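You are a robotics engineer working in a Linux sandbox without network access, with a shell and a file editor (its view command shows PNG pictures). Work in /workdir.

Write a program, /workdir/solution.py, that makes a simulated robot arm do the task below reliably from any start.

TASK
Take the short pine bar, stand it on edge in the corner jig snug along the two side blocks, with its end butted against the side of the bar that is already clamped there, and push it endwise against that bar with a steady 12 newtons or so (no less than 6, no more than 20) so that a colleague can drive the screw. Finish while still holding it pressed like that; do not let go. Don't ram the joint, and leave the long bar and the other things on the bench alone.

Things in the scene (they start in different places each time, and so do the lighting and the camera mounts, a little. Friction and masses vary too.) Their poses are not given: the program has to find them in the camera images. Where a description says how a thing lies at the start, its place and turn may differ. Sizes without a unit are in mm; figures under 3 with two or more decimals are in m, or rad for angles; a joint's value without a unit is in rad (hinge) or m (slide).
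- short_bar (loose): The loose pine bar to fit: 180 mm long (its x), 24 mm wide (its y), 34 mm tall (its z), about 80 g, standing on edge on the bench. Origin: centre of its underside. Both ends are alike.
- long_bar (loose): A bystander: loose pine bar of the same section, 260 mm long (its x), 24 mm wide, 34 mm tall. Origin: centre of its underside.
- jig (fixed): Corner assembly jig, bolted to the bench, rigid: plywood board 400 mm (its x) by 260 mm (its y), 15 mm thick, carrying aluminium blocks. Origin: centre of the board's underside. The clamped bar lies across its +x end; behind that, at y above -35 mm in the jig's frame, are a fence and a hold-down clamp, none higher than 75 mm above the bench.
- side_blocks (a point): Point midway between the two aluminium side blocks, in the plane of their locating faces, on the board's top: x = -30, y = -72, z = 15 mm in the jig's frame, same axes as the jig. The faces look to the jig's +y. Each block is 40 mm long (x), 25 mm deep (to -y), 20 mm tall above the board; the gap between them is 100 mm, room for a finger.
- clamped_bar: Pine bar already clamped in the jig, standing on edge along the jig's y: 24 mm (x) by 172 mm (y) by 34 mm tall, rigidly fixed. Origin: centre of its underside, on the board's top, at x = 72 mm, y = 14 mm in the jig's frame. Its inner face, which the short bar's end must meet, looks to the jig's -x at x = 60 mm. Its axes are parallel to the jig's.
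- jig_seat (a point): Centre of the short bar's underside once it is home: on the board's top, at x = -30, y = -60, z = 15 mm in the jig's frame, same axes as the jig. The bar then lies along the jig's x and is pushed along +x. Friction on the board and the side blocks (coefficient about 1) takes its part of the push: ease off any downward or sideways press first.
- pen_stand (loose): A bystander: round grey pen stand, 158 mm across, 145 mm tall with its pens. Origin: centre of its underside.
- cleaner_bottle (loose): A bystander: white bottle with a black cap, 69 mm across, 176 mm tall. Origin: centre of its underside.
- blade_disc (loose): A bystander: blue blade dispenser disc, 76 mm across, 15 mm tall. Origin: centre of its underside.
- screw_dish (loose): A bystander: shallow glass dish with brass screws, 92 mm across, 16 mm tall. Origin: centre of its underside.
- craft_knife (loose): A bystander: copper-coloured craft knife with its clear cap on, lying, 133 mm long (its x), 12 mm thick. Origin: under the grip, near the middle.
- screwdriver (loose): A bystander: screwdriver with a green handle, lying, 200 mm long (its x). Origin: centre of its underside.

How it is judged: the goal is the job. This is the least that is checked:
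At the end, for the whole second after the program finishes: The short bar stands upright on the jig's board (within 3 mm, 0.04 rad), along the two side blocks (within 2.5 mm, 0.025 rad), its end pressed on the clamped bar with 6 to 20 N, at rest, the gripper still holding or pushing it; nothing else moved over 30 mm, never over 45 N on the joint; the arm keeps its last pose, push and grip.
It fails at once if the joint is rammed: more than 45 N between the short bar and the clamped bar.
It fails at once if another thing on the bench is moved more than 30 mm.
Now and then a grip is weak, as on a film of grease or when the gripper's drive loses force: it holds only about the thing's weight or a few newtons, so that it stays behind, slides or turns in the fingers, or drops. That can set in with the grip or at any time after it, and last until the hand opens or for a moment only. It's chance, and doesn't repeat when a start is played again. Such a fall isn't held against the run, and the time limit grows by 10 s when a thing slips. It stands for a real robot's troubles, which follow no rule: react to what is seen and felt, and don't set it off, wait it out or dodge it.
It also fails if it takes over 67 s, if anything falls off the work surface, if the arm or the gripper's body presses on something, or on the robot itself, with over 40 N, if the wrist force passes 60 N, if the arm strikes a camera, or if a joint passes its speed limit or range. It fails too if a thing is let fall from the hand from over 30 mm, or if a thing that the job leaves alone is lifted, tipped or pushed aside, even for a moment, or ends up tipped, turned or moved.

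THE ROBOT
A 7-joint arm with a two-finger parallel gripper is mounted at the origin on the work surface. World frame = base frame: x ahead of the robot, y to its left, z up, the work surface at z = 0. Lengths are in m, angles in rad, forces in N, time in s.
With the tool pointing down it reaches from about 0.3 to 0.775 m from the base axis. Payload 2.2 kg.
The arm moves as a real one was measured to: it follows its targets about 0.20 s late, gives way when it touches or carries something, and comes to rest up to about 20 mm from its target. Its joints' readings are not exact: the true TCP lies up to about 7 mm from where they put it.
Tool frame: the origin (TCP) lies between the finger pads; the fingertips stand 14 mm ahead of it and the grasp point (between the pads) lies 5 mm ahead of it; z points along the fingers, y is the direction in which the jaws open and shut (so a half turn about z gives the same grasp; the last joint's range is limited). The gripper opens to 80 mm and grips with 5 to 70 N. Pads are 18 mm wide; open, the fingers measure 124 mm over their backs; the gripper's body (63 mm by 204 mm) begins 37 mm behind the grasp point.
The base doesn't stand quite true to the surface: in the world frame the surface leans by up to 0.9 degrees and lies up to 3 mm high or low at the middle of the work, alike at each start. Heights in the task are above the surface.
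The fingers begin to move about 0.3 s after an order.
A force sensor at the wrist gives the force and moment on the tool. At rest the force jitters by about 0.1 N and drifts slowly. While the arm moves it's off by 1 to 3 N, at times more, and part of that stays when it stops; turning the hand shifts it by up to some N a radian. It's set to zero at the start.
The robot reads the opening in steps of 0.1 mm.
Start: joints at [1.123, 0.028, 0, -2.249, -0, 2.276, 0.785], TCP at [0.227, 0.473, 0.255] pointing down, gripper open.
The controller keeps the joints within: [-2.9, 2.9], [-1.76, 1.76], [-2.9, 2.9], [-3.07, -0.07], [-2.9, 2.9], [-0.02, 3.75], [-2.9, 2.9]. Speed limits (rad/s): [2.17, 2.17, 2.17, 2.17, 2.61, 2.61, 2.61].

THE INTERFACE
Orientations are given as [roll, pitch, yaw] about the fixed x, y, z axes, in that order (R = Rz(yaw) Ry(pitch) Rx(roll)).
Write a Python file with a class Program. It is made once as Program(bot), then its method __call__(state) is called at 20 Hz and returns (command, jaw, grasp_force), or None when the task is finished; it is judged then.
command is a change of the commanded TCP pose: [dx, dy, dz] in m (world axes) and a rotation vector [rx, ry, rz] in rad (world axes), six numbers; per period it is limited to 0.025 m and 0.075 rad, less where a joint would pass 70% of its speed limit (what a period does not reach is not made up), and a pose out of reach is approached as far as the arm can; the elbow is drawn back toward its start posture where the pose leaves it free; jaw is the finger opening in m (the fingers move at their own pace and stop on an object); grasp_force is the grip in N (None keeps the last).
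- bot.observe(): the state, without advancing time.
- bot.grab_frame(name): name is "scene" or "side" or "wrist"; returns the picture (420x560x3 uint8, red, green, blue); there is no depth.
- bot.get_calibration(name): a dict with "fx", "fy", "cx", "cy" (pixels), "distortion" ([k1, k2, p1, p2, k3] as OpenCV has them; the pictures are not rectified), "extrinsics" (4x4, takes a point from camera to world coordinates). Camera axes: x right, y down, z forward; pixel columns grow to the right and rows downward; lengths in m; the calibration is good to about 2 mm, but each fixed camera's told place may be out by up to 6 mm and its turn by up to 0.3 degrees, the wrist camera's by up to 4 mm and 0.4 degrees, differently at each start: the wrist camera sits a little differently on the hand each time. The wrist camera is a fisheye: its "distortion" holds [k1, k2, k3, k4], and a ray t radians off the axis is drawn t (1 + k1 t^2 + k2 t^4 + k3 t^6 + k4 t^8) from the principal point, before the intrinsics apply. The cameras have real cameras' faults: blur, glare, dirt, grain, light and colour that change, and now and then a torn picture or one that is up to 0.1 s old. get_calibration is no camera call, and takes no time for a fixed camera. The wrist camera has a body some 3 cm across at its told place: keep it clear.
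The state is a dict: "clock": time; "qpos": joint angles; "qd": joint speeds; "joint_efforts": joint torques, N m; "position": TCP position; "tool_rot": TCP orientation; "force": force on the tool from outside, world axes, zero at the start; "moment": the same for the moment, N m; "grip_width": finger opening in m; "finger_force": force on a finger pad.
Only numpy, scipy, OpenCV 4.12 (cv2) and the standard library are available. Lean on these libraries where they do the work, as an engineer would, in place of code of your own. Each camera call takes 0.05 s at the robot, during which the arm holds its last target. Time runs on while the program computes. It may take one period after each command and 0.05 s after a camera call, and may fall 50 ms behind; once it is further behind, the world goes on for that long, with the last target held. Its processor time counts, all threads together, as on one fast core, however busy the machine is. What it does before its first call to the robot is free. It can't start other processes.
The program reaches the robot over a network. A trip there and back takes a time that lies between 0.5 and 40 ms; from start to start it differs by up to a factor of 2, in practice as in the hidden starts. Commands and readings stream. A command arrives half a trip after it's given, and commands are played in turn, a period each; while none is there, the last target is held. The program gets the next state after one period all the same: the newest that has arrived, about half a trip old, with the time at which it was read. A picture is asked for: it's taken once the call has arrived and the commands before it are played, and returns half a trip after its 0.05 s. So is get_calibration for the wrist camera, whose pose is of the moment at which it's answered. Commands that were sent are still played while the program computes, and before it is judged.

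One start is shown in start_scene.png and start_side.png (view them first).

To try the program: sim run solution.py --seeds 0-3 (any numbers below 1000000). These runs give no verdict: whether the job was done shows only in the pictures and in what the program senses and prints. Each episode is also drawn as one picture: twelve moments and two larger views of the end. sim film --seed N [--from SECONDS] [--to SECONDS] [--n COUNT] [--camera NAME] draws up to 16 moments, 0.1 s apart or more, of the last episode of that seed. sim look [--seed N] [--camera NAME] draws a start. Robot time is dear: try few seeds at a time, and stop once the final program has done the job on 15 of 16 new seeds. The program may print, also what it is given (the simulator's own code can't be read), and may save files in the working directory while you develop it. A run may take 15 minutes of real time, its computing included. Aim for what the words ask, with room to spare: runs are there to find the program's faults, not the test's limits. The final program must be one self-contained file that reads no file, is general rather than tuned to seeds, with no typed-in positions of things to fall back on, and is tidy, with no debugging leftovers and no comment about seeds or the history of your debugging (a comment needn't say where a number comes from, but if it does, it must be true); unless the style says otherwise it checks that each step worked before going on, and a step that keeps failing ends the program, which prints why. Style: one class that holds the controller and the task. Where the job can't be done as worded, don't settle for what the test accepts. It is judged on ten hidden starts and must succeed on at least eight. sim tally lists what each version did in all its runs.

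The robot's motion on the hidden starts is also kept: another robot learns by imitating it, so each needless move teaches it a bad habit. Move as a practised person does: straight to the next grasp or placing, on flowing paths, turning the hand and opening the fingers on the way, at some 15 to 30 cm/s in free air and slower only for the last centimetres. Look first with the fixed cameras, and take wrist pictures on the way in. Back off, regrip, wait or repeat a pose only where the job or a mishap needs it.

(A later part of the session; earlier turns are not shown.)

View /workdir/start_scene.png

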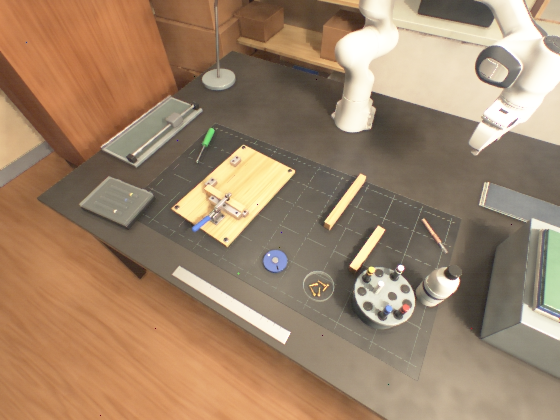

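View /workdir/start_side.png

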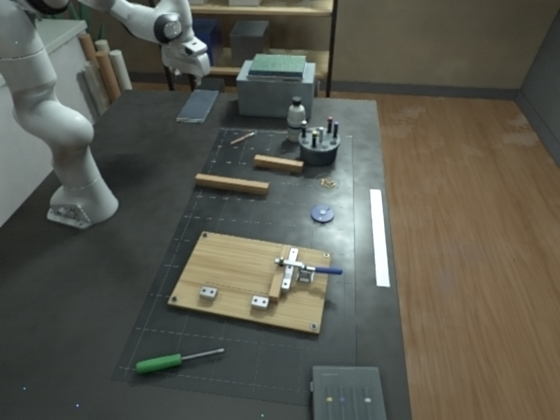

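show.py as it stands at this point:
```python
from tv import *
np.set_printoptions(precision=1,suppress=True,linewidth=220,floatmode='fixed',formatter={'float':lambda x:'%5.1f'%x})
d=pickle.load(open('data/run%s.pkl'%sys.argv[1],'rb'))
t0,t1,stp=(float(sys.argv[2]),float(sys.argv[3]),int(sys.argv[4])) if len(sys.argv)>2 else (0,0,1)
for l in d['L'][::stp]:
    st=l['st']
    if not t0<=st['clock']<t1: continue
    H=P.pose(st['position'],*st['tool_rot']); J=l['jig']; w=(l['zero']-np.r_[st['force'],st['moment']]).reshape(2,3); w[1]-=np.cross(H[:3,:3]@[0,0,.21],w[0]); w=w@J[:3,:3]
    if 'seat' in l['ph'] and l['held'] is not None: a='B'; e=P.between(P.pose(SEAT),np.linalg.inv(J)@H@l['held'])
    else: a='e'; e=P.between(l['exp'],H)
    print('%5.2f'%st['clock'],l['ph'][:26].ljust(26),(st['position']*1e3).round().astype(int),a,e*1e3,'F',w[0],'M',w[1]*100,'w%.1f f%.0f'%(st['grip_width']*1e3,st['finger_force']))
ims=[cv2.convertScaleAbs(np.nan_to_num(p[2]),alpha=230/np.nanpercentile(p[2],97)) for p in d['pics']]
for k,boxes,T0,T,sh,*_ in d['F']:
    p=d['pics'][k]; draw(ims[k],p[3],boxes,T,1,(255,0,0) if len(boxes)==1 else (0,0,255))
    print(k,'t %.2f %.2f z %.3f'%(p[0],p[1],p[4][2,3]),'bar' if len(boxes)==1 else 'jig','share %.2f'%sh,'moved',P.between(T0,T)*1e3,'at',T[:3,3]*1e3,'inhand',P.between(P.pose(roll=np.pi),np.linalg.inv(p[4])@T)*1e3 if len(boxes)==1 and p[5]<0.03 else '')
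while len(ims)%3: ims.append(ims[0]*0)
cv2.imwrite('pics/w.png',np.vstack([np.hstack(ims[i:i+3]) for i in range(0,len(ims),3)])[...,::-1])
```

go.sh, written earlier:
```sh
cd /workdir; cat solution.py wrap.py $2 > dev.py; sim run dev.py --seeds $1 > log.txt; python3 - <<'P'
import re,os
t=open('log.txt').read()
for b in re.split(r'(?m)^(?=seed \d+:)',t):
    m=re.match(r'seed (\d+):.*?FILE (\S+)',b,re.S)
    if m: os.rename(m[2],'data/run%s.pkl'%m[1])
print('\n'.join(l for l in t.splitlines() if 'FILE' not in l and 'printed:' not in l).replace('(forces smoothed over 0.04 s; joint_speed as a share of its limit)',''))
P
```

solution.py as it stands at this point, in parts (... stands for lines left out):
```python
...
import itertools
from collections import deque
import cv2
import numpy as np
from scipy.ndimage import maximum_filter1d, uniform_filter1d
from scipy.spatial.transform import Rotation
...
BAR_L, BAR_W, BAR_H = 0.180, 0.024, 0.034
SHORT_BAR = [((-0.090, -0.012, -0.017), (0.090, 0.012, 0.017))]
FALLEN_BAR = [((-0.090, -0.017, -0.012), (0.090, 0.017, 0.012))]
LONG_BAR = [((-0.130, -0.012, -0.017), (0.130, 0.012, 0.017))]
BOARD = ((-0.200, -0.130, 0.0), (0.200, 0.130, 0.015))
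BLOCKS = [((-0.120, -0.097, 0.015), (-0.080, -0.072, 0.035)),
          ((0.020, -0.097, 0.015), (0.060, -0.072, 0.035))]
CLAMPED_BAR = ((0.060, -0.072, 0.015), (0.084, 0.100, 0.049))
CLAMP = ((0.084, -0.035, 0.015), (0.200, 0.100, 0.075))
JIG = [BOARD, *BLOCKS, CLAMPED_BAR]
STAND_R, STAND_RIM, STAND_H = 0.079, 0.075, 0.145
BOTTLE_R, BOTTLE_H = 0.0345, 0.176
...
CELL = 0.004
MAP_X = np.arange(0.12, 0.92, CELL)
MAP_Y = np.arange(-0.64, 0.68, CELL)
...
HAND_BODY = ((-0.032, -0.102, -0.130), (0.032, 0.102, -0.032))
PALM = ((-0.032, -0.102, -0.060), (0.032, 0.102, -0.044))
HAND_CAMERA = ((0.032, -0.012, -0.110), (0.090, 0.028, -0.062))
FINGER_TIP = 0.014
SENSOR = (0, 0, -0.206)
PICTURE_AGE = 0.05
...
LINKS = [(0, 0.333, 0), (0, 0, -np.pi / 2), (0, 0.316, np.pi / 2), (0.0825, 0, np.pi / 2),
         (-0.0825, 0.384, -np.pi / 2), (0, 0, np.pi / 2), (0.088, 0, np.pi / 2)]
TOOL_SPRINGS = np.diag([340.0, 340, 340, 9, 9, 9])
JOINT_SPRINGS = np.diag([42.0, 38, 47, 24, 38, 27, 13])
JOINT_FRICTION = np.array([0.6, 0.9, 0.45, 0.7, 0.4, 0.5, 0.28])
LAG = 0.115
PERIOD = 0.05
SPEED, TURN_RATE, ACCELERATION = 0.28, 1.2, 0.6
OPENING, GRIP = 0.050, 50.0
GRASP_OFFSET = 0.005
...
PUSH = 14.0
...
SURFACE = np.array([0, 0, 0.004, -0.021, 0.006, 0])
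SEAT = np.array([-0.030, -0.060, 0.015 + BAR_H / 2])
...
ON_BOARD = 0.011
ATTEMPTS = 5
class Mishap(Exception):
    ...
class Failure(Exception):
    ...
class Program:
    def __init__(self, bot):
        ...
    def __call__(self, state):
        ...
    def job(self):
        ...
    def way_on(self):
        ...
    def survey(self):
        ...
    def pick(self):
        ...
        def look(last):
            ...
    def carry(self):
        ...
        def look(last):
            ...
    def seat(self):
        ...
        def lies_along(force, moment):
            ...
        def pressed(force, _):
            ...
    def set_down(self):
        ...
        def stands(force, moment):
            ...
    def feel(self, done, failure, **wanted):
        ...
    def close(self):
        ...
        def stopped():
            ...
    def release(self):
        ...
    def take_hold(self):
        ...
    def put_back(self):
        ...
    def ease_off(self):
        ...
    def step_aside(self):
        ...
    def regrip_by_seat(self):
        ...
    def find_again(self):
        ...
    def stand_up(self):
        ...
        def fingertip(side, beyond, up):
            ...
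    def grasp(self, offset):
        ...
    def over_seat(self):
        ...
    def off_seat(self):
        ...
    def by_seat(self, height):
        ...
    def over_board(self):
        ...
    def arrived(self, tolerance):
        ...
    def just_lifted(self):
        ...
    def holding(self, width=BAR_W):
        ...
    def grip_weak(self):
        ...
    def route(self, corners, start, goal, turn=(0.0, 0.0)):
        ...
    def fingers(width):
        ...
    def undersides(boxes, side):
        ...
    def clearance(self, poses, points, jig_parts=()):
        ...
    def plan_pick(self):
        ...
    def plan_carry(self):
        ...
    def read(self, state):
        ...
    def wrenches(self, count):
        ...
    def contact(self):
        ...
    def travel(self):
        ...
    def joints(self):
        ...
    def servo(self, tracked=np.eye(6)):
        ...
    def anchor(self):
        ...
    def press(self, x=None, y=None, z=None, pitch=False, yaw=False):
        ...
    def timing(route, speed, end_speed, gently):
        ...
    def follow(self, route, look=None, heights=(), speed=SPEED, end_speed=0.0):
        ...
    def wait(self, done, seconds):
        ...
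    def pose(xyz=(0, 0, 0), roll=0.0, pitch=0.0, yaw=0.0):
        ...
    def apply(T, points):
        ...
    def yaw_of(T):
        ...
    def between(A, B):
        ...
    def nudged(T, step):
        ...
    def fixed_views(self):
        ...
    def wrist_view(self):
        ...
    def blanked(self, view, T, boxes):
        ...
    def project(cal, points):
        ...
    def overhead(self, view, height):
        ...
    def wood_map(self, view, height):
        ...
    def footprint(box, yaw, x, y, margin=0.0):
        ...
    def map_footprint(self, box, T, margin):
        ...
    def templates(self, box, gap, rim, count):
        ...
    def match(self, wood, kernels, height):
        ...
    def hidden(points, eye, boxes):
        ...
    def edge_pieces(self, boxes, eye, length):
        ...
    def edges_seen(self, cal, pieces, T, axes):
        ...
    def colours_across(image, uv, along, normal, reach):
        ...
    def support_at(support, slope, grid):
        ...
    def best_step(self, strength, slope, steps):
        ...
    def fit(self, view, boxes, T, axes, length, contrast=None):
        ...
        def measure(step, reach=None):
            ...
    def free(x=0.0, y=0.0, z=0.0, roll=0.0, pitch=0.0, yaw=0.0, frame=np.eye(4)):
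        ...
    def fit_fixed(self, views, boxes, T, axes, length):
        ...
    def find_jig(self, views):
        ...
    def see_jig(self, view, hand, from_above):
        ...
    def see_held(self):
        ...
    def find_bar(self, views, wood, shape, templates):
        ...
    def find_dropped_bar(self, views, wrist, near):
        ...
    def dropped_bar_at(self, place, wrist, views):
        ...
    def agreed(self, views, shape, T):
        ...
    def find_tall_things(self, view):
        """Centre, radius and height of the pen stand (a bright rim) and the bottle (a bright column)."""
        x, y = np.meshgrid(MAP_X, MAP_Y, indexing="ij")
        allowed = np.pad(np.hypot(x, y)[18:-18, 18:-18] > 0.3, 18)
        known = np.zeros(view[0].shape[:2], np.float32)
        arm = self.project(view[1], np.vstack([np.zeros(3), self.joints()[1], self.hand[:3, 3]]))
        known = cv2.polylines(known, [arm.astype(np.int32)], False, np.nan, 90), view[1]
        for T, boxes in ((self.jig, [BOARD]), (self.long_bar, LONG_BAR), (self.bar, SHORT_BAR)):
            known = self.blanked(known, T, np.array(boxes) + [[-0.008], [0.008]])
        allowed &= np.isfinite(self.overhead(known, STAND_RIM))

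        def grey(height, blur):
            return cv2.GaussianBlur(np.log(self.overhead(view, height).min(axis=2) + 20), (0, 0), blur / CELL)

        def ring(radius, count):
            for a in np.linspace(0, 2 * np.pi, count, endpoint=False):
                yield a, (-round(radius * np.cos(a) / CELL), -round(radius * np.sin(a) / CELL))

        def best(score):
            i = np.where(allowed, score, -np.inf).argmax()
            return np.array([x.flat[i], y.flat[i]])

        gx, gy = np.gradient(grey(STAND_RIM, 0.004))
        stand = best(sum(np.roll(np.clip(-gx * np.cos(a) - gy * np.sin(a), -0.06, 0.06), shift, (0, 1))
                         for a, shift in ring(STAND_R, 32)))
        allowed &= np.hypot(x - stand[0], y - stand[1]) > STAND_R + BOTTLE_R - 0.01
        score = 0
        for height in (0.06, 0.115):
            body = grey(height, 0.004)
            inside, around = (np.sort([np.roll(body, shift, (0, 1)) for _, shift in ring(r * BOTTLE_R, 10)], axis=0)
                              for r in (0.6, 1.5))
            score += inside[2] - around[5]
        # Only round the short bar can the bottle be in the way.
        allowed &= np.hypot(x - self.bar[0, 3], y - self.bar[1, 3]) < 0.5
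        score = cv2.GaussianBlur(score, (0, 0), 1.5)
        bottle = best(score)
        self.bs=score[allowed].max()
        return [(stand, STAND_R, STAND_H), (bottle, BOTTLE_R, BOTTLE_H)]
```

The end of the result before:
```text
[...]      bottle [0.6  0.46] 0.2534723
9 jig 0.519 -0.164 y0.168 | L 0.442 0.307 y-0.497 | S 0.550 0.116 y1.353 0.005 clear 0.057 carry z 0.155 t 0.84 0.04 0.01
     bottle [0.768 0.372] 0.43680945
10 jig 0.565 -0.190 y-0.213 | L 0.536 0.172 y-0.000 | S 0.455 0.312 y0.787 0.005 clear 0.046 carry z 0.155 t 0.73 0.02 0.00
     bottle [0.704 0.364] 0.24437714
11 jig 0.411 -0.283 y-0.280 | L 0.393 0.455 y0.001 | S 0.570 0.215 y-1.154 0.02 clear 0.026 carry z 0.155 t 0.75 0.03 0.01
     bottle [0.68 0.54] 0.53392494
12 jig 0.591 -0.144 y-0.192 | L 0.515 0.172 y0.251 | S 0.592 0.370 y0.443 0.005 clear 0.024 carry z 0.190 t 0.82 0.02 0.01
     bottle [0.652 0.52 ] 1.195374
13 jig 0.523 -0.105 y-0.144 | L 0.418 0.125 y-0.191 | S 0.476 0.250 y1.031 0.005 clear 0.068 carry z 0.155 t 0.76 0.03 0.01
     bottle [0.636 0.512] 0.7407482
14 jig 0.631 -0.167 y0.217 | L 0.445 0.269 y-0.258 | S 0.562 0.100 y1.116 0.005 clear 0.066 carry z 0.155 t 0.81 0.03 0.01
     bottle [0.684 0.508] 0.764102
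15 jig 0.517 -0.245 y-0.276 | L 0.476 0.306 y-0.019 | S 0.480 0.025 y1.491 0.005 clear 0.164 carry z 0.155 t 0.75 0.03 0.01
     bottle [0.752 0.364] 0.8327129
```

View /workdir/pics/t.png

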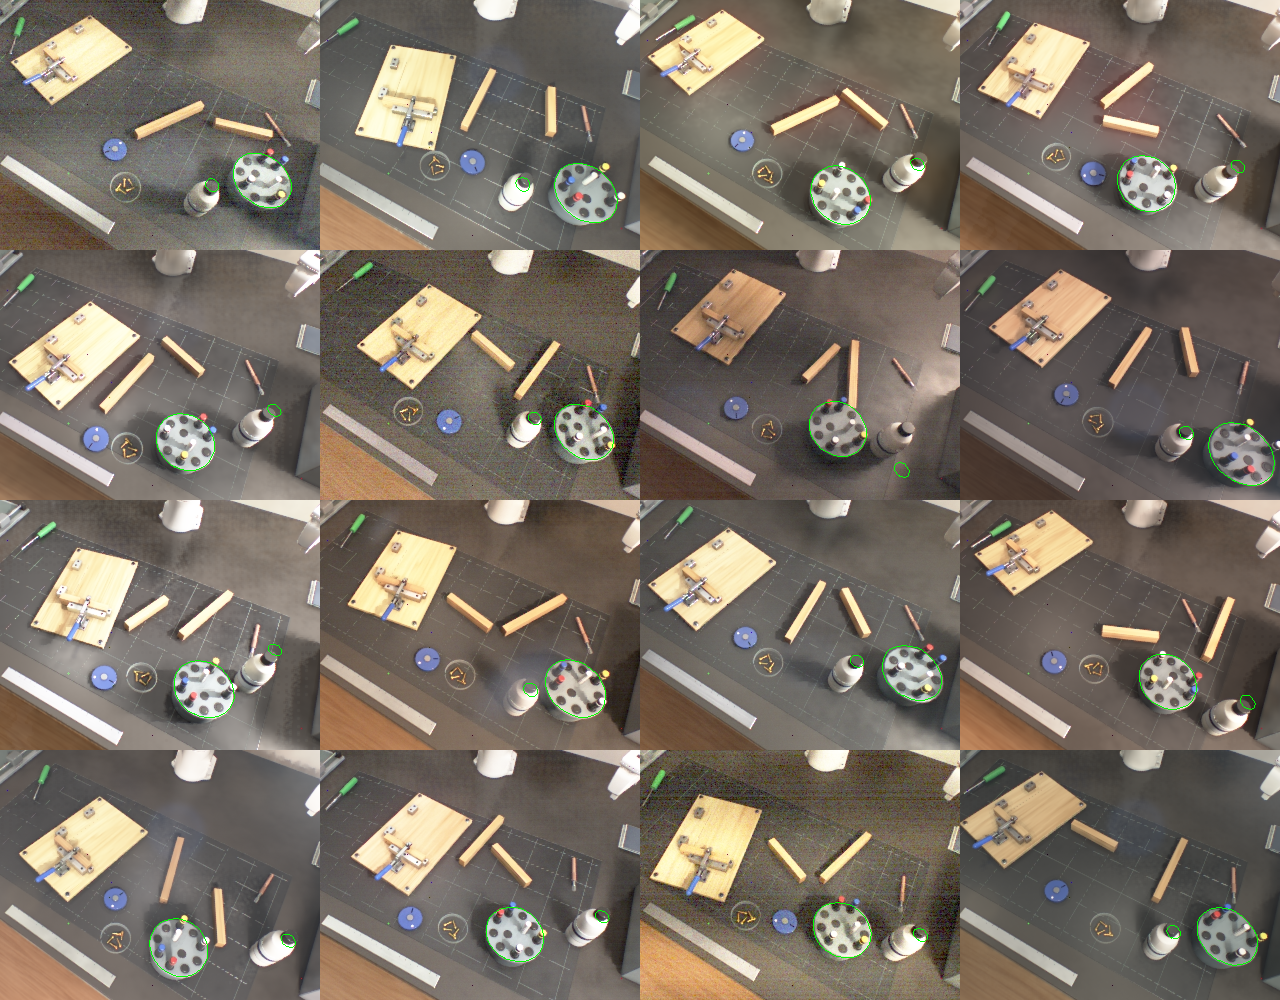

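```bash
cd /workdir && python3 - <<'P'
s=open('solution.py').read()
s=s.replace('''        score = cv2.GaussianBlur(score, (0, 0), 1.5)
        bottle = best(score)
        self.bs=score[allowed].max()
''','''        bottle = best(cv2.GaussianBlur(score, (0, 0), 1.5))
''')
open('solution.py','w').write(s)
t=open('tv.py').read().replace(',P.bs)',')'); open('tv.py','w').write(t)
P
cat > inj_a.py <<'P'

Base2=Program
class Program(Base2):
    mode=0
    def __call__(s,st):
        if s.mode==0 and 'seat' in s.phase() and s.held is not None and s.contact()[0,0]>7: s.mode=1; print('slide from',st['clock'])
        if s.mode==1 and s.jaw>0.04: s.mode=2
        if s.mode==1: st={**st,'finger_force':50.0}
        r=Base2.__call__(s,st)
        if r is not None and s.mode==1 and s.jaw<0.04: r=(r[0],0.0243,5.0)
        return r
P
cat > inj_b.py <<'P'

Base2=Program
class Program(Base2):
    def over_seat(s):
        T=Base2.over_seat(s)
        if s.jig_seen: T[:3,3]+=s.jig[:3,:3]@(0,-0.011,0)
        return T
P
cat > inj_c.py <<'P'

Base2=Program
class Program(Base2):
    def see_held(s):
        Base2.see_held(s); s.held[2,3]-=0.015
P
bash go.sh 0; bash go.sh 17 inj_a.py; bash go.sh 18 inj_b.py; bash go.sh 19 inj_c.py
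```

```text
seed 0: ran (13.22 s, 0.54 s of it while the program computed)
  peaks : {'wrist_N': 15.44, 'joint_speed': 0.54}
    The bar is home, pressed with 14.1 N.
    end F,M [14.3 -1.7 -3.6] [-8.8 -0.3 18.5] bar-seat [ 0.2  0.8  2.9  9.9 -0.1 12.4]
seed 0 drawn, picture: /workdir/pics/film_43_0.png
1 run
seed 17: ran (16.97 s, 0.48 s of it while the program computed)
  peaks : {'wrist_N': 15.43, 'joint_speed': 0.24}
    slide from 10.2167
    At 10.9 s: the bar slides in the fingers.
    The bar is home, pressed with 13.5 N.
    end F,M [13.4 -1.6 -1.3] [ 28.9  19.1 -12.3] bar-seat [0.8 2.7 0.2 2.3 2.2 8.9]
seed 17 drawn, picture: /workdir/pics/film_44_17.png
1 run
seed 18: ran (13.46 s, 0.47 s of it while the program computed)
  peaks : {'wrist_N': 15.31, 'joint_speed': 0.32}
    The bar is home, pressed with 14.1 N.
    end F,M [13.8 -0.8 -0.9] [-10.1  13.6  -7.4] bar-seat [ 0.6  1.6  3.1  6.9 -5.5  6.1]
seed 18 drawn, picture: /workdir/pics/film_45_18.png
1 run
seed 19: ran (17.42 s, 0.39 s of it while the program computed)
  peaks : {'wrist_N': 13.71, 'joint_speed': 0.26}
    At 7.7 s: the bar has come to stand too high.
    The bar is home, pressed with 13.4 N.
    end F,M [13.4 -1.2 -1.5] [-4.2  4.2  3.2] bar-seat [-0.6  1.8  0.2  0.3 -0.2  8.3]
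seed 19 drawn, picture: /workdir/pics/film_46_19.png
1 run
```

View /workdir/pics/film_43_0.png

```bash
cd /workdir && python3 show.py 18 7 14 3; python3 show.py 19 7 18 4;python3 show.py 17 9.5 18 3
```

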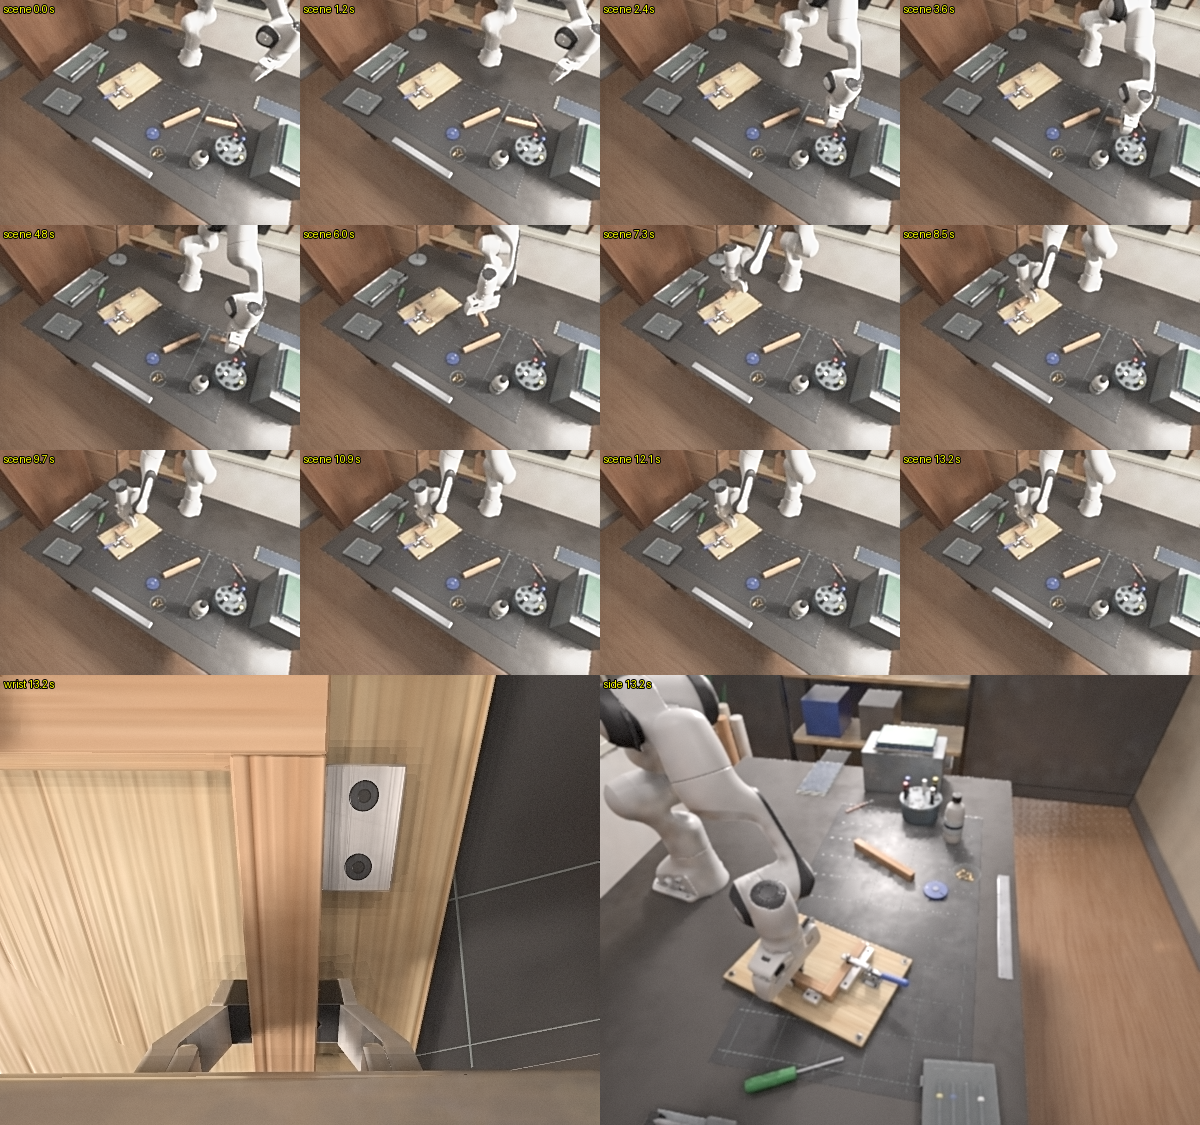

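```text
 7.10 carry:186                  [ 487 -177  156] e [  3.6   8.9   0.9  -6.8   0.6  46.6] F [ -0.2  -0.4   1.6] M [  8.5  -5.1   2.3] w23.8 f50
 7.25 carry:186                  [ 471 -215  156] e [  1.6  10.7   3.2  -4.5  -1.0  39.9] F [  0.2   1.3  -1.3] M [-25.5   7.1  -0.7] w23.8 f50
 7.40 carry:186                  [ 456 -251  155] e [ -1.2  11.8   7.9  -0.8  -2.8  32.1] F [ -1.7  -2.1   0.8] M [ 45.2 -35.3  -0.4] w23.8 f50
 7.55 carry:186                  [ 443 -286  149] e [ -1.3  14.7  18.7  -0.1  -4.7  38.3] F [ -0.1   2.9  -0.1] M [-54.5  -0.4   0.2] w23.8 f50
 7.76 carry:186                  [ 432 -315  130] e [ -8.3  -2.0  12.3  -3.3  -0.2  -5.2] F [  0.2   1.2   1.0] M [-17.9  -0.3   0.5] w23.8 f50
 7.91 carry:186                  [ 433 -316  113] e [ -5.2   1.4  10.3  -2.6  -0.2  -4.2] F [ -1.2   0.0   0.1] M [-10.9 -21.4  -1.1] w23.8 f50
 8.11 carry:186                  [ 436 -313   90] e [ -1.8  11.3   4.1  -2.2   2.0   4.2] F [  0.4  -1.7   0.1] M [ 28.4  10.6  -1.0] w23.8 f50
 8.26 carry:186                  [ 436 -317   79] e [ -1.7  15.7   2.2   1.6   7.8   6.4] F [  1.4  -1.3  -0.4] M [ 17.9  24.8   0.7] w23.8 f50
 8.41 carry:186                  [ 437 -331   72] e [ -1.2   8.0   4.5  -1.3   2.8   2.4] F [ -0.6   1.7  -0.2] M [-25.0  -9.1   0.2] w23.8 f50
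 8.56 carry:186                  [ 436 -339   65] e [ -1.6   3.3   3.9   1.4   0.5   1.2] F [ -0.2  -1.2  -0.1] M [  9.7  -7.7  -6.1] w23.8 f50
 8.71 seat:212/set_down:227/feel [ 438 -340   57] B [ -8.3   1.1  10.7   4.1  -0.3   3.1] F [  0.9  -1.2  -0.3] M [ -1.5  15.7  -8.8] w23.8 f50
 8.86 seat:212/set_down:227/feel [ 440 -340   51] B [ -7.0   1.2   5.1   5.7  -1.9   3.0] F [ -0.3  -1.9   0.0] M [  5.9 -10.8 -10.8] w23.8 f50
 9.01 seat:215/feel:244          [ 440 -340   49] B [ -6.0   1.2   2.7   8.8  -5.4   1.4] F [  1.5  -2.8  -3.6] M [ -2.9   1.8 -21.9] w23.8 f50
 9.16 seat:216/feel:244          [ 441 -341   49] B [ -5.5   1.0   2.7   9.9  -6.7   4.1] F [  2.5  -5.0  -5.9] M [-16.0  -9.7  -6.8] w23.8 f50
 9.31 seat:216/feel:244          [ 441 -341   49] B [ -5.4   1.1   2.8   5.8  -3.9   7.3] F [  1.9  -5.0  -2.4] M [ -5.0   3.5  12.3] w23.8 f50
 9.46 seat:216/feel:244          [ 443 -341   50] B [ -3.3   1.5   3.9  -1.4  -3.6   4.2] F [  0.9  -1.7   0.2] M [ -2.1   5.3  -6.2] w23.8 f50
 9.61 seat:216/feel:244          [ 446 -341   51] B [  0.0   1.6   5.2   1.7  -8.7   2.5] F [  3.8  -2.0  -1.7] M [  0.8   7.6 -18.5] w23.8 f50
 9.76 seat:216/feel:244          [ 446 -342   49] B [  0.1   1.4   3.1  12.7  -5.8   0.8] F [  5.6  -2.5  -2.3] M [ -1.7  17.6 -26.4] w23.8 f50
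 9.91 seat:216/feel:244          [ 446 -342   49] B [  0.1   1.2   2.7  16.3  -4.7   3.6] F [ 10.5  -3.7  -9.2] M [ -8.8  13.9 -16.9] w23.8 f50
10.06 seat:216/feel:244          [ 446 -342   49] B [  0.3   1.2   2.9  11.6  -2.6   5.9] F [ 10.4  -3.5  -4.5] M [-13.8  19.7  -3.9] w23.8 f50
10.21 seat:216/feel:244          [ 447 -342   49] B [  0.4   1.4   3.0   5.2   0.5   6.4] F [ 12.9  -3.0  -3.3] M [-16.8  23.6  -5.4] w23.8 f50
10.36 seat:216/feel:244          [ 447 -342   49] B [  0.4   1.6   3.2   4.1  -0.9   6.0] F [ 11.4  -0.3  -1.2] M [ -3.5  21.6  -2.8] w23.8 f50
10.51 seat:216/feel:244          [ 447 -342   49] B [  0.3   1.6   2.9   8.9  -7.2   3.1] F [ 10.4  -1.2  -1.8] M [ 12.4   5.9 -18.0] w23.8 f50
10.66 seat:216/feel:244          [ 447 -342   49] B [  0.4   1.4   2.9  14.3  -8.2   3.6] F [ 12.8  -2.3  -3.1] M [ 13.9   7.3 -16.1] w23.8 f50
10.81 seat:216/feel:244          [ 447 -342   49] B [  0.4   1.4   2.9  13.0  -6.5   5.7] F [ 11.8  -1.9  -0.9] M [  8.5   6.6  -3.6] w23.8 f50
10.96 seat:216/feel:244          [ 447 -342   49] B [  0.4   1.5   2.9   9.9  -4.9   5.3] F [ 13.8  -1.7  -3.4] M [ -1.6   8.7 -10.1] w23.8 f50
11.11 seat:216/feel:244          [ 447 -342   49] B [  0.5   1.6   3.0   7.8  -4.1   6.5] F [ 14.7  -1.5  -4.1] M [ -7.2   5.2  -2.6] w23.8 f50
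11.26 seat:216/feel:244          [ 447 -342   49] B [  0.5   1.5   3.1   8.1  -4.2   8.1] F [ 13.7  -1.3  -0.5] M [  2.2  10.1  11.6] w23.8 f50
11.41 seat:216/feel:244          [ 447 -342   49] B [  0.5   1.5   3.1  10.7  -6.7   7.4] F [ 13.2  -0.9  -0.4] M [  8.2   6.7   8.0] w23.8 f50
11.56 seat:216/feel:244          [ 447 -342   49] B [  0.4   1.5   2.9  13.8  -8.3   7.0] F [ 12.3  -1.2  -1.7] M [ 16.2   3.1   2.1] w23.8 f50
11.71 seat:216/feel:244          [ 447 -342   49] B [  0.5   1.5   2.9  14.2  -7.9   6.9] F [ 14.1  -1.4  -2.1] M [  3.0   2.9  -1.4] w23.8 f50
11.86 seat:216/feel:244          [ 447 -342   49] B [  0.5   1.5   3.0  10.0  -5.1   5.8] F [ 14.5  -1.8  -2.0] M [ -0.8  15.5  -8.3] w23.8 f50
12.01 seat:216/feel:244          [ 447 -342   49] B [  0.6   1.6   3.0   7.8  -4.1   5.7] F [ 14.9  -1.5  -2.0] M [-12.8  16.5  -9.4] w23.8 f50
0 t 2.99 3.05 z 0.123 bar share 1.00 moved [  6.2 -13.3   2.4  -0.1  -0.5 -23.7] at [613.4 195.1  23.4] inhand 
1 t 3.15 3.20 z 0.097 bar share 1.00 moved [ -0.7   0.6   2.1   0.0   0.1   4.5] at [612.7 195.7  25.5] inhand 
2 t 5.10 5.15 z 0.036 bar share 1.00 moved [  1.5   0.7  -0.5   0.0   0.0   0.0] at [617.0 197.0  30.7] inhand [ -4.9   1.5   5.9  -0.0   3.2   0.0]
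3 t 7.55 7.61 z 0.148 jig share 0.38 moved [ 14.1 -23.0   3.0  -0.0  -0.0 -32.1] at [456.5 -350.7  40.3] inhand 
3 t 7.55 7.61 z 0.148 jig share 0.44 moved [  0.2   0.1   0.3  -3.3  -3.4  -1.4] at [456.7 -350.6  40.6] inhand 
4 t 8.01 8.06 z 0.101 jig share 0.72 moved [ -1.7 -15.7   2.8  -0.0  -0.0 -17.8] at [440.7 -343.3  40.1] inhand 
 7.17 carry:186                  [ 560 -218   72] e [ -4.9   2.9   1.8   0.3   7.9  20.8] F [  0.8  -0.4   0.2] M [  8.7  15.4  -0.3] w23.7 f50
 7.38 carry:186                  [ 562 -218   55] e [ -3.0   3.7  -0.0   2.6   5.8  19.8] F [  0.3  -0.0  -1.2] M [ -1.0   4.0  -1.3] w23.7 f50
 7.58 carry:186                  [ 564 -218   45] e [ -1.6   3.5   2.0   7.3   0.4  13.4] F [  0.6   0.3  -2.4] M [  8.4 -22.6  -6.3] w23.7 f50
 7.78 step_aside:291/ease_off:28 [ 565 -219   45] e [  0.6  -0.4   0.1   3.1  -2.4  -5.3] F [  1.3   0.2  -4.7] M [ -1.5 -25.4  -1.3] w23.7 f50
 7.97 step_aside:291/ease_off:28 [ 565 -219   45] e [  0.5  -0.6   0.0  -8.3   3.9 -12.5] F [ -0.4   0.4  -1.8] M [ -3.4 -14.4  -1.2] w23.7 f50
 8.18 step_aside:291/ease_off:28 [ 565 -218   45] e [  0.7   0.1  -0.0  -9.2   5.4  -5.7] F [ -0.0   0.1  -2.7] M [  5.9  -9.1  -1.6] w23.7 f50
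 8.38 step_aside:291/ease_off:28 [ 565 -219   45] e [  0.6  -0.3   0.1   1.5   1.6  -8.0] F [  0.3  -0.2  -1.4] M [  6.3  -9.8   0.6] w23.7 f50
 8.57 step_aside:295/follow:577  [ 565 -219   45] e [  0.4  -0.5  -1.9   3.3  -2.3   2.0] F [  0.1  -0.4  -1.2] M [ 10.2 -17.4   2.0] w23.7 f50
 8.78 step_aside:295/follow:577  [ 566 -218   48] e [  2.7  -3.9  -2.2  -2.9  -2.2   0.8] F [ -0.4   0.0   0.3] M [  5.5  -7.5   1.4] w23.7 f50
 8.97 step_aside:296/wait:584    [ 565 -211   49] e [  2.9  -0.1  -2.1  -5.9  -4.6  -3.0] F [  0.8  -0.3   0.5] M [  5.0  14.7   1.0] w23.7 f50
 9.18 step_aside:296/wait:584    [ 563 -207   49] e [  1.4   2.3  -1.5  -4.8  -2.5   0.5] F [  0.7  -0.1   0.4] M [  1.8  12.4   0.2] w23.7 f50
 9.38 step_aside:297/set_down:22 [ 562 -208   51] e [  0.8   1.4  -0.5  -1.2  -4.2   1.0] F [ -0.1  -0.3   0.8] M [  6.9  -2.9   0.4] w23.7 f50
 9.57 step_aside:297/set_down:22 [ 561 -211   50] e [ -0.5  -1.2  -0.7   3.4  -5.0  -2.0] F [  0.3  -0.2   0.2] M [  8.4   3.0   1.1] w23.7 f50
 9.78 step_aside:297/set_down:22 [ 560 -211   48] e [ -1.3  -1.4  -3.4   6.1  -4.6  -0.8] F [  0.2  -0.0  -0.4] M [  3.8   3.6   0.7] w23.7 f50
 9.97 step_aside:297/set_down:22 [ 560 -210   45] e [ -1.4  -0.6  -6.1   2.3  -2.7   2.9] F [  0.2   0.4  -2.9] M [  5.8 -27.9  -0.4] w23.7 f50
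10.18 step_aside:299/regrip_by_s [ 560 -210   45] B [-15.0  16.2  18.0  12.6   2.5   1.5] F [  1.2   0.5  -4.5] M [  8.9 -17.7  -2.4] w23.7 f50
10.38 step_aside:299/regrip_by_s [ 561 -210   45] B [-14.7  16.6  18.0   9.0   5.0   0.3] F [  0.1   0.9  -1.8] M [ -2.8  -3.7   0.8] w23.7 f50
10.57 step_aside:299/regrip_by_s [ 561 -210   45] B [-14.7  16.6  18.0  11.0   5.0   1.6] F [  0.3  -0.1  -2.3] M [  4.7  -2.8   1.5] w23.7 f50
10.78 step_aside:299/regrip_by_s [ 561 -210   45] e [  0.0   0.0   0.0   0.0   0.0   0.0] F [ -0.0  -0.4  -0.9] M [  8.7  -2.3   2.1] w23.7 f50
10.97 step_aside:299/regrip_by_s [ 561 -210   45] e [ -0.0   0.0  -0.0  -1.0   0.6  -0.5] F [  0.4  -0.2  -0.9] M [  8.1   2.9   2.2] w23.7 f50
11.18 step_aside:299/regrip_by_s [ 561 -210   45] e [ -0.0  -0.0   0.0   0.6   0.2  -0.2] F [  0.3  -0.0  -0.5] M [  1.4   5.9   0.8] w29.9 f0
11.38 step_aside:299/regrip_by_s [ 561 -210   45] e [  0.4  -1.3   1.2  -0.2  -0.5  -1.4] F [ -0.1  -0.5  -0.1] M [ 11.3  -0.7   0.2] w48.0 f0
11.57 step_aside:299/regrip_by_s [ 559 -210   43] e [ -0.7  -1.3   0.6  -5.0   0.3  -3.5] F [  0.1  -0.1  -0.1] M [  1.8  -0.7   0.2] w49.9 f0
11.78 step_aside:299/regrip_by_s [ 559 -209   43] e [ -0.6  -0.3   0.5  -3.1   0.3  -2.1] F [ -0.5  -0.1   0.2] M [  0.6 -11.8  -0.0] w39.2 f0
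11.97 seat:212/set_down:227/feel [ 560 -207   43] B [-14.6  18.8  -0.0  -1.3  -0.0   1.9] F [  0.2   0.4  -0.7] M [ -0.1   1.8  -0.3] w23.7 f50
12.18 seat:215/feel:244          [ 560 -207   43] B [-14.7  18.8  -0.1   0.7   0.0   1.3] F [  1.1  -0.0  -4.4] M [  3.6  -9.6  -1.8] w23.7 f50
12.38 seat:215/feel:244          [ 560 -208   43] B [-14.4  18.2   0.0   3.1  -0.6   0.4] F [  0.0  -1.1   0.2] M [ 14.3  -1.5   0.4] w23.7 f50
12.57 seat:215/feel:244          [ 558 -213   43] B [-14.7  13.0  -0.1   2.4  -0.3  -5.3] F [ -0.3  -0.7  -0.6] M [  3.3  -8.6   0.7] w23.7 f50
12.78 seat:215/feel:244          [ 557 -218   43] B [-14.5   7.9  -0.1   2.5  -1.0 -10.7] F [  0.5  -0.8  -1.7] M [  0.6  -0.3   0.3] w23.7 f50
12.97 seat:215/feel:244          [ 556 -222   43] B [-13.8   3.4  -0.2   2.4  -2.2 -12.6] F [  0.0  -1.3  -1.8] M [ 10.8 -13.1   2.4] w23.7 f50
13.18 seat:215/feel:244          [ 556 -223   43] B [-13.8   2.5  -0.2   4.7  -1.0  -6.7] F [  0.3  -4.1  -2.2] M [ 11.6 -15.3 -17.5] w23.7 f50
13.38 seat:215/feel:244          [ 556 -224   43] B [-13.9   1.7  -0.2   1.6  -0.7   1.3] F [  0.6  -4.3  -1.6] M [  4.1  -5.6 -24.1] w23.7 f50
13.57 seat:216/feel:244          [ 556 -224   43] B [-13.9   1.4  -0.2  -0.7  -0.5   6.8] F [  0.4  -5.7  -0.5] M [  5.9  -0.2  -5.1] w23.7 f50
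13.78 seat:216/feel:244          [ 556 -224   43] B [-13.9   1.4  -0.2  -1.0   0.4   7.7] F [  2.3  -4.5  -2.0] M [  8.4   3.6   0.6] w23.7 f50
13.97 seat:216/feel:244          [ 559 -225   43] B [-10.7   1.6  -0.2  -2.0  -0.4   7.8] F [  1.7  -2.8  -1.4] M [  0.9   2.1  -0.7] w23.7 f50
14.18 seat:216/feel:244          [ 564 -226   43] B [ -5.7   1.7  -0.2  -2.0  -1.9   8.4] F [  1.1  -1.8  -1.6] M [  5.5 -11.1   7.1] w23.7 f50
14.38 seat:216/feel:244          [ 568 -227   43] B [ -1.0   1.8  -0.1  -1.4   0.8   9.0] F [  2.5  -1.5   0.4] M [ -7.0   6.1  11.3] w23.7 f50
14.57 seat:216/feel:244          [ 568 -227   43] B [ -1.0   1.7  -0.1   1.5   8.2   7.9] F [  8.9  -1.5  -5.5] M [  9.2  32.5  -0.2] w23.7 f50
14.78 seat:216/feel:244          [ 568 -227   43] B [ -0.9   1.7  -0.0   2.5   7.9   7.7] F [ 12.2  -1.5  -6.9] M [  6.5  34.5  -2.1] w23.7 f50
14.97 seat:216/feel:244          [ 568 -228   43] B [ -0.8   1.7   0.1   1.9   7.5   8.8] F [ 12.5  -2.0  -2.8] M [  8.6  34.0   8.0] w23.7 f50
15.18 seat:216/feel:244          [ 568 -227   43] B [ -0.7   1.7   0.1   1.2   1.6   9.1] F [ 11.7  -2.2  -1.8] M [  4.8  11.8  12.3] w23.7 f50
15.38 seat:216/feel:244          [ 568 -227   43] B [ -0.7   1.8   0.1   0.7  -0.3   8.3] F [ 11.7  -1.9  -2.2] M [ -2.8  -2.1   1.7] w23.7 f50
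15.57 seat:216/feel:244          [ 569 -227   43] B [ -0.7   1.8   0.2   0.4  -0.1   8.1] F [ 12.1  -1.5  -0.6] M [ -6.4   0.7   0.9] w23.7 f50
15.78 seat:216/feel:244          [ 569 -227   43] B [ -0.7   1.8   0.1   0.4  -0.1   8.2] F [ 13.0  -1.4  -1.3] M [ -4.6  -0.2   1.6] w23.7 f50
15.97 seat:216/feel:244          [ 569 -227   43] B [ -0.6   1.8   0.2   0.4  -0.2   8.2] F [ 13.3  -1.2  -1.5] M [ -7.6   0.3   1.7] w23.7 f50
0 t 2.26 2.32 z 0.128 bar share 1.00 moved [  6.1  -0.6  -2.4  -0.1  -0.3 -16.2] at [390.4 237.4  18.6] inhand 
1 t 2.47 2.52 z 0.098 bar share 1.00 moved [ -0.4  -0.0   3.0   0.0   0.1   6.0] at [390.0 237.4  21.6] inhand 
2 t 4.37 4.42 z 0.032 bar share 1.00 moved [ -1.3   0.2   0.2   0.0   0.0   0.0] at [390.0 239.5  27.5] inhand [ -6.0  -1.3   4.4  -0.0  -1.3  -0.0]
3 t 6.62 6.67 z 0.146 jig share 0.76 moved [  5.6  -9.0   1.0   0.0  -0.0 -46.7] at [566.4 -228.7  38.3] inhand 
3 t 6.62 6.67 z 0.146 jig share 0.82 moved [ -0.6  -0.1  -0.2   1.2  -4.3  -1.8] at [565.8 -228.8  38.1] inhand 
4 t 6.97 7.03 z 0.101 jig share 1.00 moved [ -1.2   1.9  -0.3  -0.0  -0.0  16.1] at [564.6 -226.9  37.8] inhand 
 9.62 seat:216/feel:244          [ 527 -285   48] B [ -4.6   2.3   4.8  -5.3  16.2   2.4] F [  1.3  -2.7  -0.0] M [-12.1   8.1 -18.8] w23.7 f50
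 9.77 seat:216/feel:244          [ 530 -285   48] B [ -1.5   2.5   4.8  -6.1  12.8   2.7] F [  0.5  -1.7  -0.2] M [ -2.1  -3.6 -10.8] w23.7 f50
 9.92 seat:216/feel:244          [ 532 -286   48] B [  0.0   2.3   4.5   4.1  14.0   1.2] F [  3.8  -2.8  -3.0] M [ -5.5  -9.4 -29.3] w23.7 f50
10.07 seat:216/feel:244          [ 532 -286   48] B [  0.1   2.2   4.7  10.6  18.9   3.6] F [  6.8  -3.7  -3.0] M [  4.2  11.8 -15.3] w23.7 f50
10.22 seat:216/feel:244          [ 532 -286   48] B [  0.2   2.2   4.7   7.2  20.6   4.6] F [  7.4  -3.0  -2.9] M [ -1.6  18.5  -6.2] w23.7 f50
10.37 seat:216/feel:244          [ 532 -286   48] B [  0.4   2.3   4.7   1.7  22.7   6.2] F [  8.6  -2.5  -3.1] M [-11.2   3.5  -7.5] w23.9 f50
10.52 seat:216/feel:244          [ 533 -286   48] B [  1.0   2.4   4.7  -1.2  23.2   6.9] F [  9.3  -1.1  -1.9] M [-14.0  -4.3  -6.8] w23.9 f50
10.67 seat:216/feel:244          [ 535 -286   48] B [  3.1   2.5   4.6  -1.6  20.5   8.1] F [  9.7  -0.8  -1.6] M [ -4.2  -0.4  -3.0] w23.9 f50
10.82 seat:216/feel:244          [ 541 -286   49] B [  9.5   2.5   5.3  -1.2   5.8   9.3] F [  2.0  -1.5  -0.7] M [  7.1  12.7  -1.6] w24.2 f50
10.97 regrip_by_seat:307/release [ 554 -287   52] e [  3.6  -0.3   0.8  -1.0  -4.1  -2.2] F [  0.4  -1.4  -1.5] M [  7.2 -10.9  -1.0] w24.3 f1
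11.12 regrip_by_seat:307/release [ 558 -288   52] e [  7.4  -0.8   1.0   3.4   7.7  -6.5] F [  1.0  -2.0  -1.6] M [ -0.5 -24.1  -2.5] w24.3 f1
11.27 regrip_by_seat:307/release [ 558 -288   52] e [  7.4  -1.0   1.0   2.1   9.6  -3.8] F [ -0.1  -0.2  -1.0] M [  2.9  -4.9  -1.4] w26.5 f0
11.42 regrip_by_seat:308/follow: [ 557 -291   52] e [  7.9  -3.6   1.5  -0.4   8.1  -5.0] F [ -0.6   1.0  -0.8] M [-23.3 -16.8  -1.9] w40.0 f0
11.57 regrip_by_seat:308/follow: [ 554 -293   50] e [ 11.3  -6.3   1.4  -0.2   1.9 -11.4] F [  0.3   0.5  -1.7] M [ -9.5   6.3  -0.8] w49.4 f0
11.72 regrip_by_seat:308/follow: [ 544 -293   45] e [  9.4  -7.4  -1.7   0.7   2.0 -15.0] F [ -0.3   0.7  -1.3] M [-14.2 -13.3  -1.9] w49.9 f0
11.87 regrip_by_seat:310/close:2 [ 533 -292   40] e [  3.3  -6.8  -4.7   1.4   4.9 -14.6] F [ -0.1  -0.9  -0.1] M [ 21.8  -7.6  -0.5] w50.0 f0
12.02 regrip_by_seat:310/close:2 [ 528 -289   41] e [  1.0  -4.3  -3.7   1.1   4.6 -10.2] F [  0.2  -0.1  -0.4] M [  2.8   1.8   0.8] w50.0 f0
12.17 regrip_by_seat:310/close:2 [ 528 -286   43] e [  1.6  -0.8  -0.7   1.2   2.1  -3.1] F [ -0.2  -0.6   0.1] M [ 11.5  -3.4  -1.0] w50.0 f0
12.32 regrip_by_seat:310/close:2 [ 528 -283   46] e [  1.8   1.4   1.6   1.2   0.5   1.5] F [ -0.2  -1.0  -0.1] M [ 18.6  -4.7   0.1] w50.0 f0
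12.47 regrip_by_seat:310/close:2 [ 527 -283   46] e [  1.2   1.9   2.2   1.0   0.2   2.4] F [  0.1  -1.2   0.0] M [ 24.3   1.9   0.4] w43.8 f0
12.62 regrip_by_seat:310/close:2 [ 526 -283   46] e [  0.2   1.7   1.7   1.3   0.6   1.3] F [  0.4  -0.8   0.0] M [ 15.4   7.1   0.9] w29.4 f0
12.77 seat:212/set_down:227/feel [ 526 -284   45] B [ -0.1   3.4  -0.0   2.0  -0.2  12.1] F [ -0.1  -1.2  -1.0] M [ 14.3  -2.2  -0.3] w23.7 f50
12.92 seat:212/set_down:227/feel [ 526 -284   45] B [ -0.1   3.3  -0.0   2.3  -0.3  12.4] F [  0.2  -1.4  -1.9] M [ 15.5  -2.3   3.7] w23.7 f50
13.07 seat:212/set_down:227/feel [ 526 -284   45] B [ -0.1   3.3  -0.1   2.0   0.0  13.2] F [  0.1  -1.3  -2.8] M [ 13.1  -1.4   5.9] w23.7 f50
13.22 seat:215/feel:244          [ 526 -284   45] B [ -0.1   3.3  -0.1   1.5   0.2  14.1] F [  0.4  -1.4  -4.0] M [ 11.5  -1.8   7.9] w23.7 f50
13.37 seat:215/feel:244          [ 526 -284   45] B [ -0.0   2.9  -0.1   0.7   0.2  15.2] F [  0.9  -3.0  -4.0] M [  8.6  -2.4  11.8] w23.7 f50
13.52 seat:215/feel:244          [ 526 -285   45] B [ -0.0   2.6  -0.0   2.6   0.6  13.9] F [  0.1  -4.7  -2.2] M [ 19.0  -1.2  26.8] w23.7 f50
13.67 seat:215/feel:244          [ 526 -285   45] B [  0.0   2.4  -0.0   3.1   0.3  12.3] F [ -0.4  -4.8  -1.2] M [ 14.4   1.9  25.8] w23.7 f50
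13.82 seat:216/feel:244          [ 526 -285   45] B [  0.0   2.4  -0.0   3.1   0.3   7.8] F [  0.9  -5.0  -2.3] M [ 15.0   1.8 -16.2] w23.7 f50
13.97 seat:216/feel:244          [ 526 -285   46] B [  0.2   2.5   0.0   1.2   1.0   8.0] F [  2.7  -4.9  -3.1] M [ 14.1   8.5 -15.8] w23.7 f50
14.12 seat:216/feel:244          [ 526 -285   45] B [  0.4   2.5  -0.0  -0.2   3.4   7.9] F [  4.9  -3.9  -3.1] M [ 10.6  14.1 -18.5] w23.7 f50
14.27 seat:216/feel:244          [ 526 -285   46] B [  0.5   2.6   0.0  -0.4   3.8   7.9] F [  7.1  -3.0  -3.5] M [ 14.9  16.9 -20.9] w23.7 f50
14.42 seat:216/feel:244          [ 526 -285   46] B [  0.5   2.6   0.1  -0.4   3.8   8.0] F [  9.1  -2.2  -3.5] M [ 15.6  17.4 -21.1] w23.7 f50
14.57 seat:216/feel:244          [ 526 -285   46] B [  0.7   2.7   0.1  -0.5   3.6   8.2] F [ 11.2  -1.6  -3.6] M [ 11.6  20.0 -19.3] w23.7 f50
14.72 seat:216/feel:244          [ 526 -285   46] B [  0.7   2.7   0.1   0.4   3.2   8.4] F [ 13.0  -2.4  -4.9] M [ 24.4  19.8 -17.6] w23.7 f50
14.87 seat:216/feel:244          [ 526 -285   46] B [  0.7   2.6   0.2   2.2   2.4   8.3] F [ 13.5  -2.9  -4.8] M [ 33.2  11.6 -19.8] w23.7 f50
15.02 seat:216/feel:244          [ 526 -285   46] B [  0.7   2.7   0.2   2.5   2.2   8.3] F [ 12.5  -2.1  -1.9] M [ 32.2  12.4 -17.8] w23.7 f50
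15.17 seat:216/feel:244          [ 527 -285   46] B [  0.8   2.7   0.2   2.5   2.1   8.4] F [ 12.4  -1.9  -1.5] M [ 32.4  13.3 -17.6] w23.7 f50
15.32 seat:216/feel:244          [ 527 -285   46] B [  0.8   2.7   0.2   2.5   2.1   8.5] F [ 12.7  -1.6  -1.4] M [ 29.9  16.0 -16.2] w23.7 f50
15.47 seat:216/feel:244          [ 527 -285   46] B [  0.8   2.7   0.2   2.4   2.2   8.6] F [ 12.8  -1.5  -1.4] M [ 30.0  14.1 -13.3] w23.7 f50
15.62                            [ 527 -285   46] e [  0.0   0.0   0.0   0.0   0.0   0.0] F [ 13.5  -1.5  -1.2] M [ 28.2  15.8 -11.9] w23.7 f50
0 t 2.65 2.71 z 0.129 bar share 1.00 moved [  8.8  -0.2  -0.6  -0.2  -0.7 -32.5] at [452.8 173.2  20.4] inhand 
1 t 2.86 2.91 z 0.100 bar share 1.00 moved [  2.4   2.8   4.1   0.1   0.2  10.3] at [455.2 176.0  24.5] inhand 
2 t 4.76 4.81 z 0.035 bar share 1.00 moved [ -3.9  -2.4   0.2   0.0   0.0   0.0] at [452.6 175.7  30.9] inhand [-10.7  -0.1   4.4   0.0  -0.8   0.0]
3 t 6.91 6.96 z 0.146 jig share 0.55 moved [-13.8  -6.8   2.8   0.0   0.0 -36.1] at [503.8 -285.8  40.2] inhand 
3 t 6.91 6.96 z 0.146 jig share 0.57 moved [  2.8  -0.7  -0.4   3.0  -5.1  -0.7] at [506.6 -286.5  39.8] inhand 
4 t 7.31 7.37 z 0.100 jig share 0.86 moved [ 14.2  -0.4  -0.8  -0.0   0.0  15.3] at [520.8 -287.0  39.0] inhand
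```

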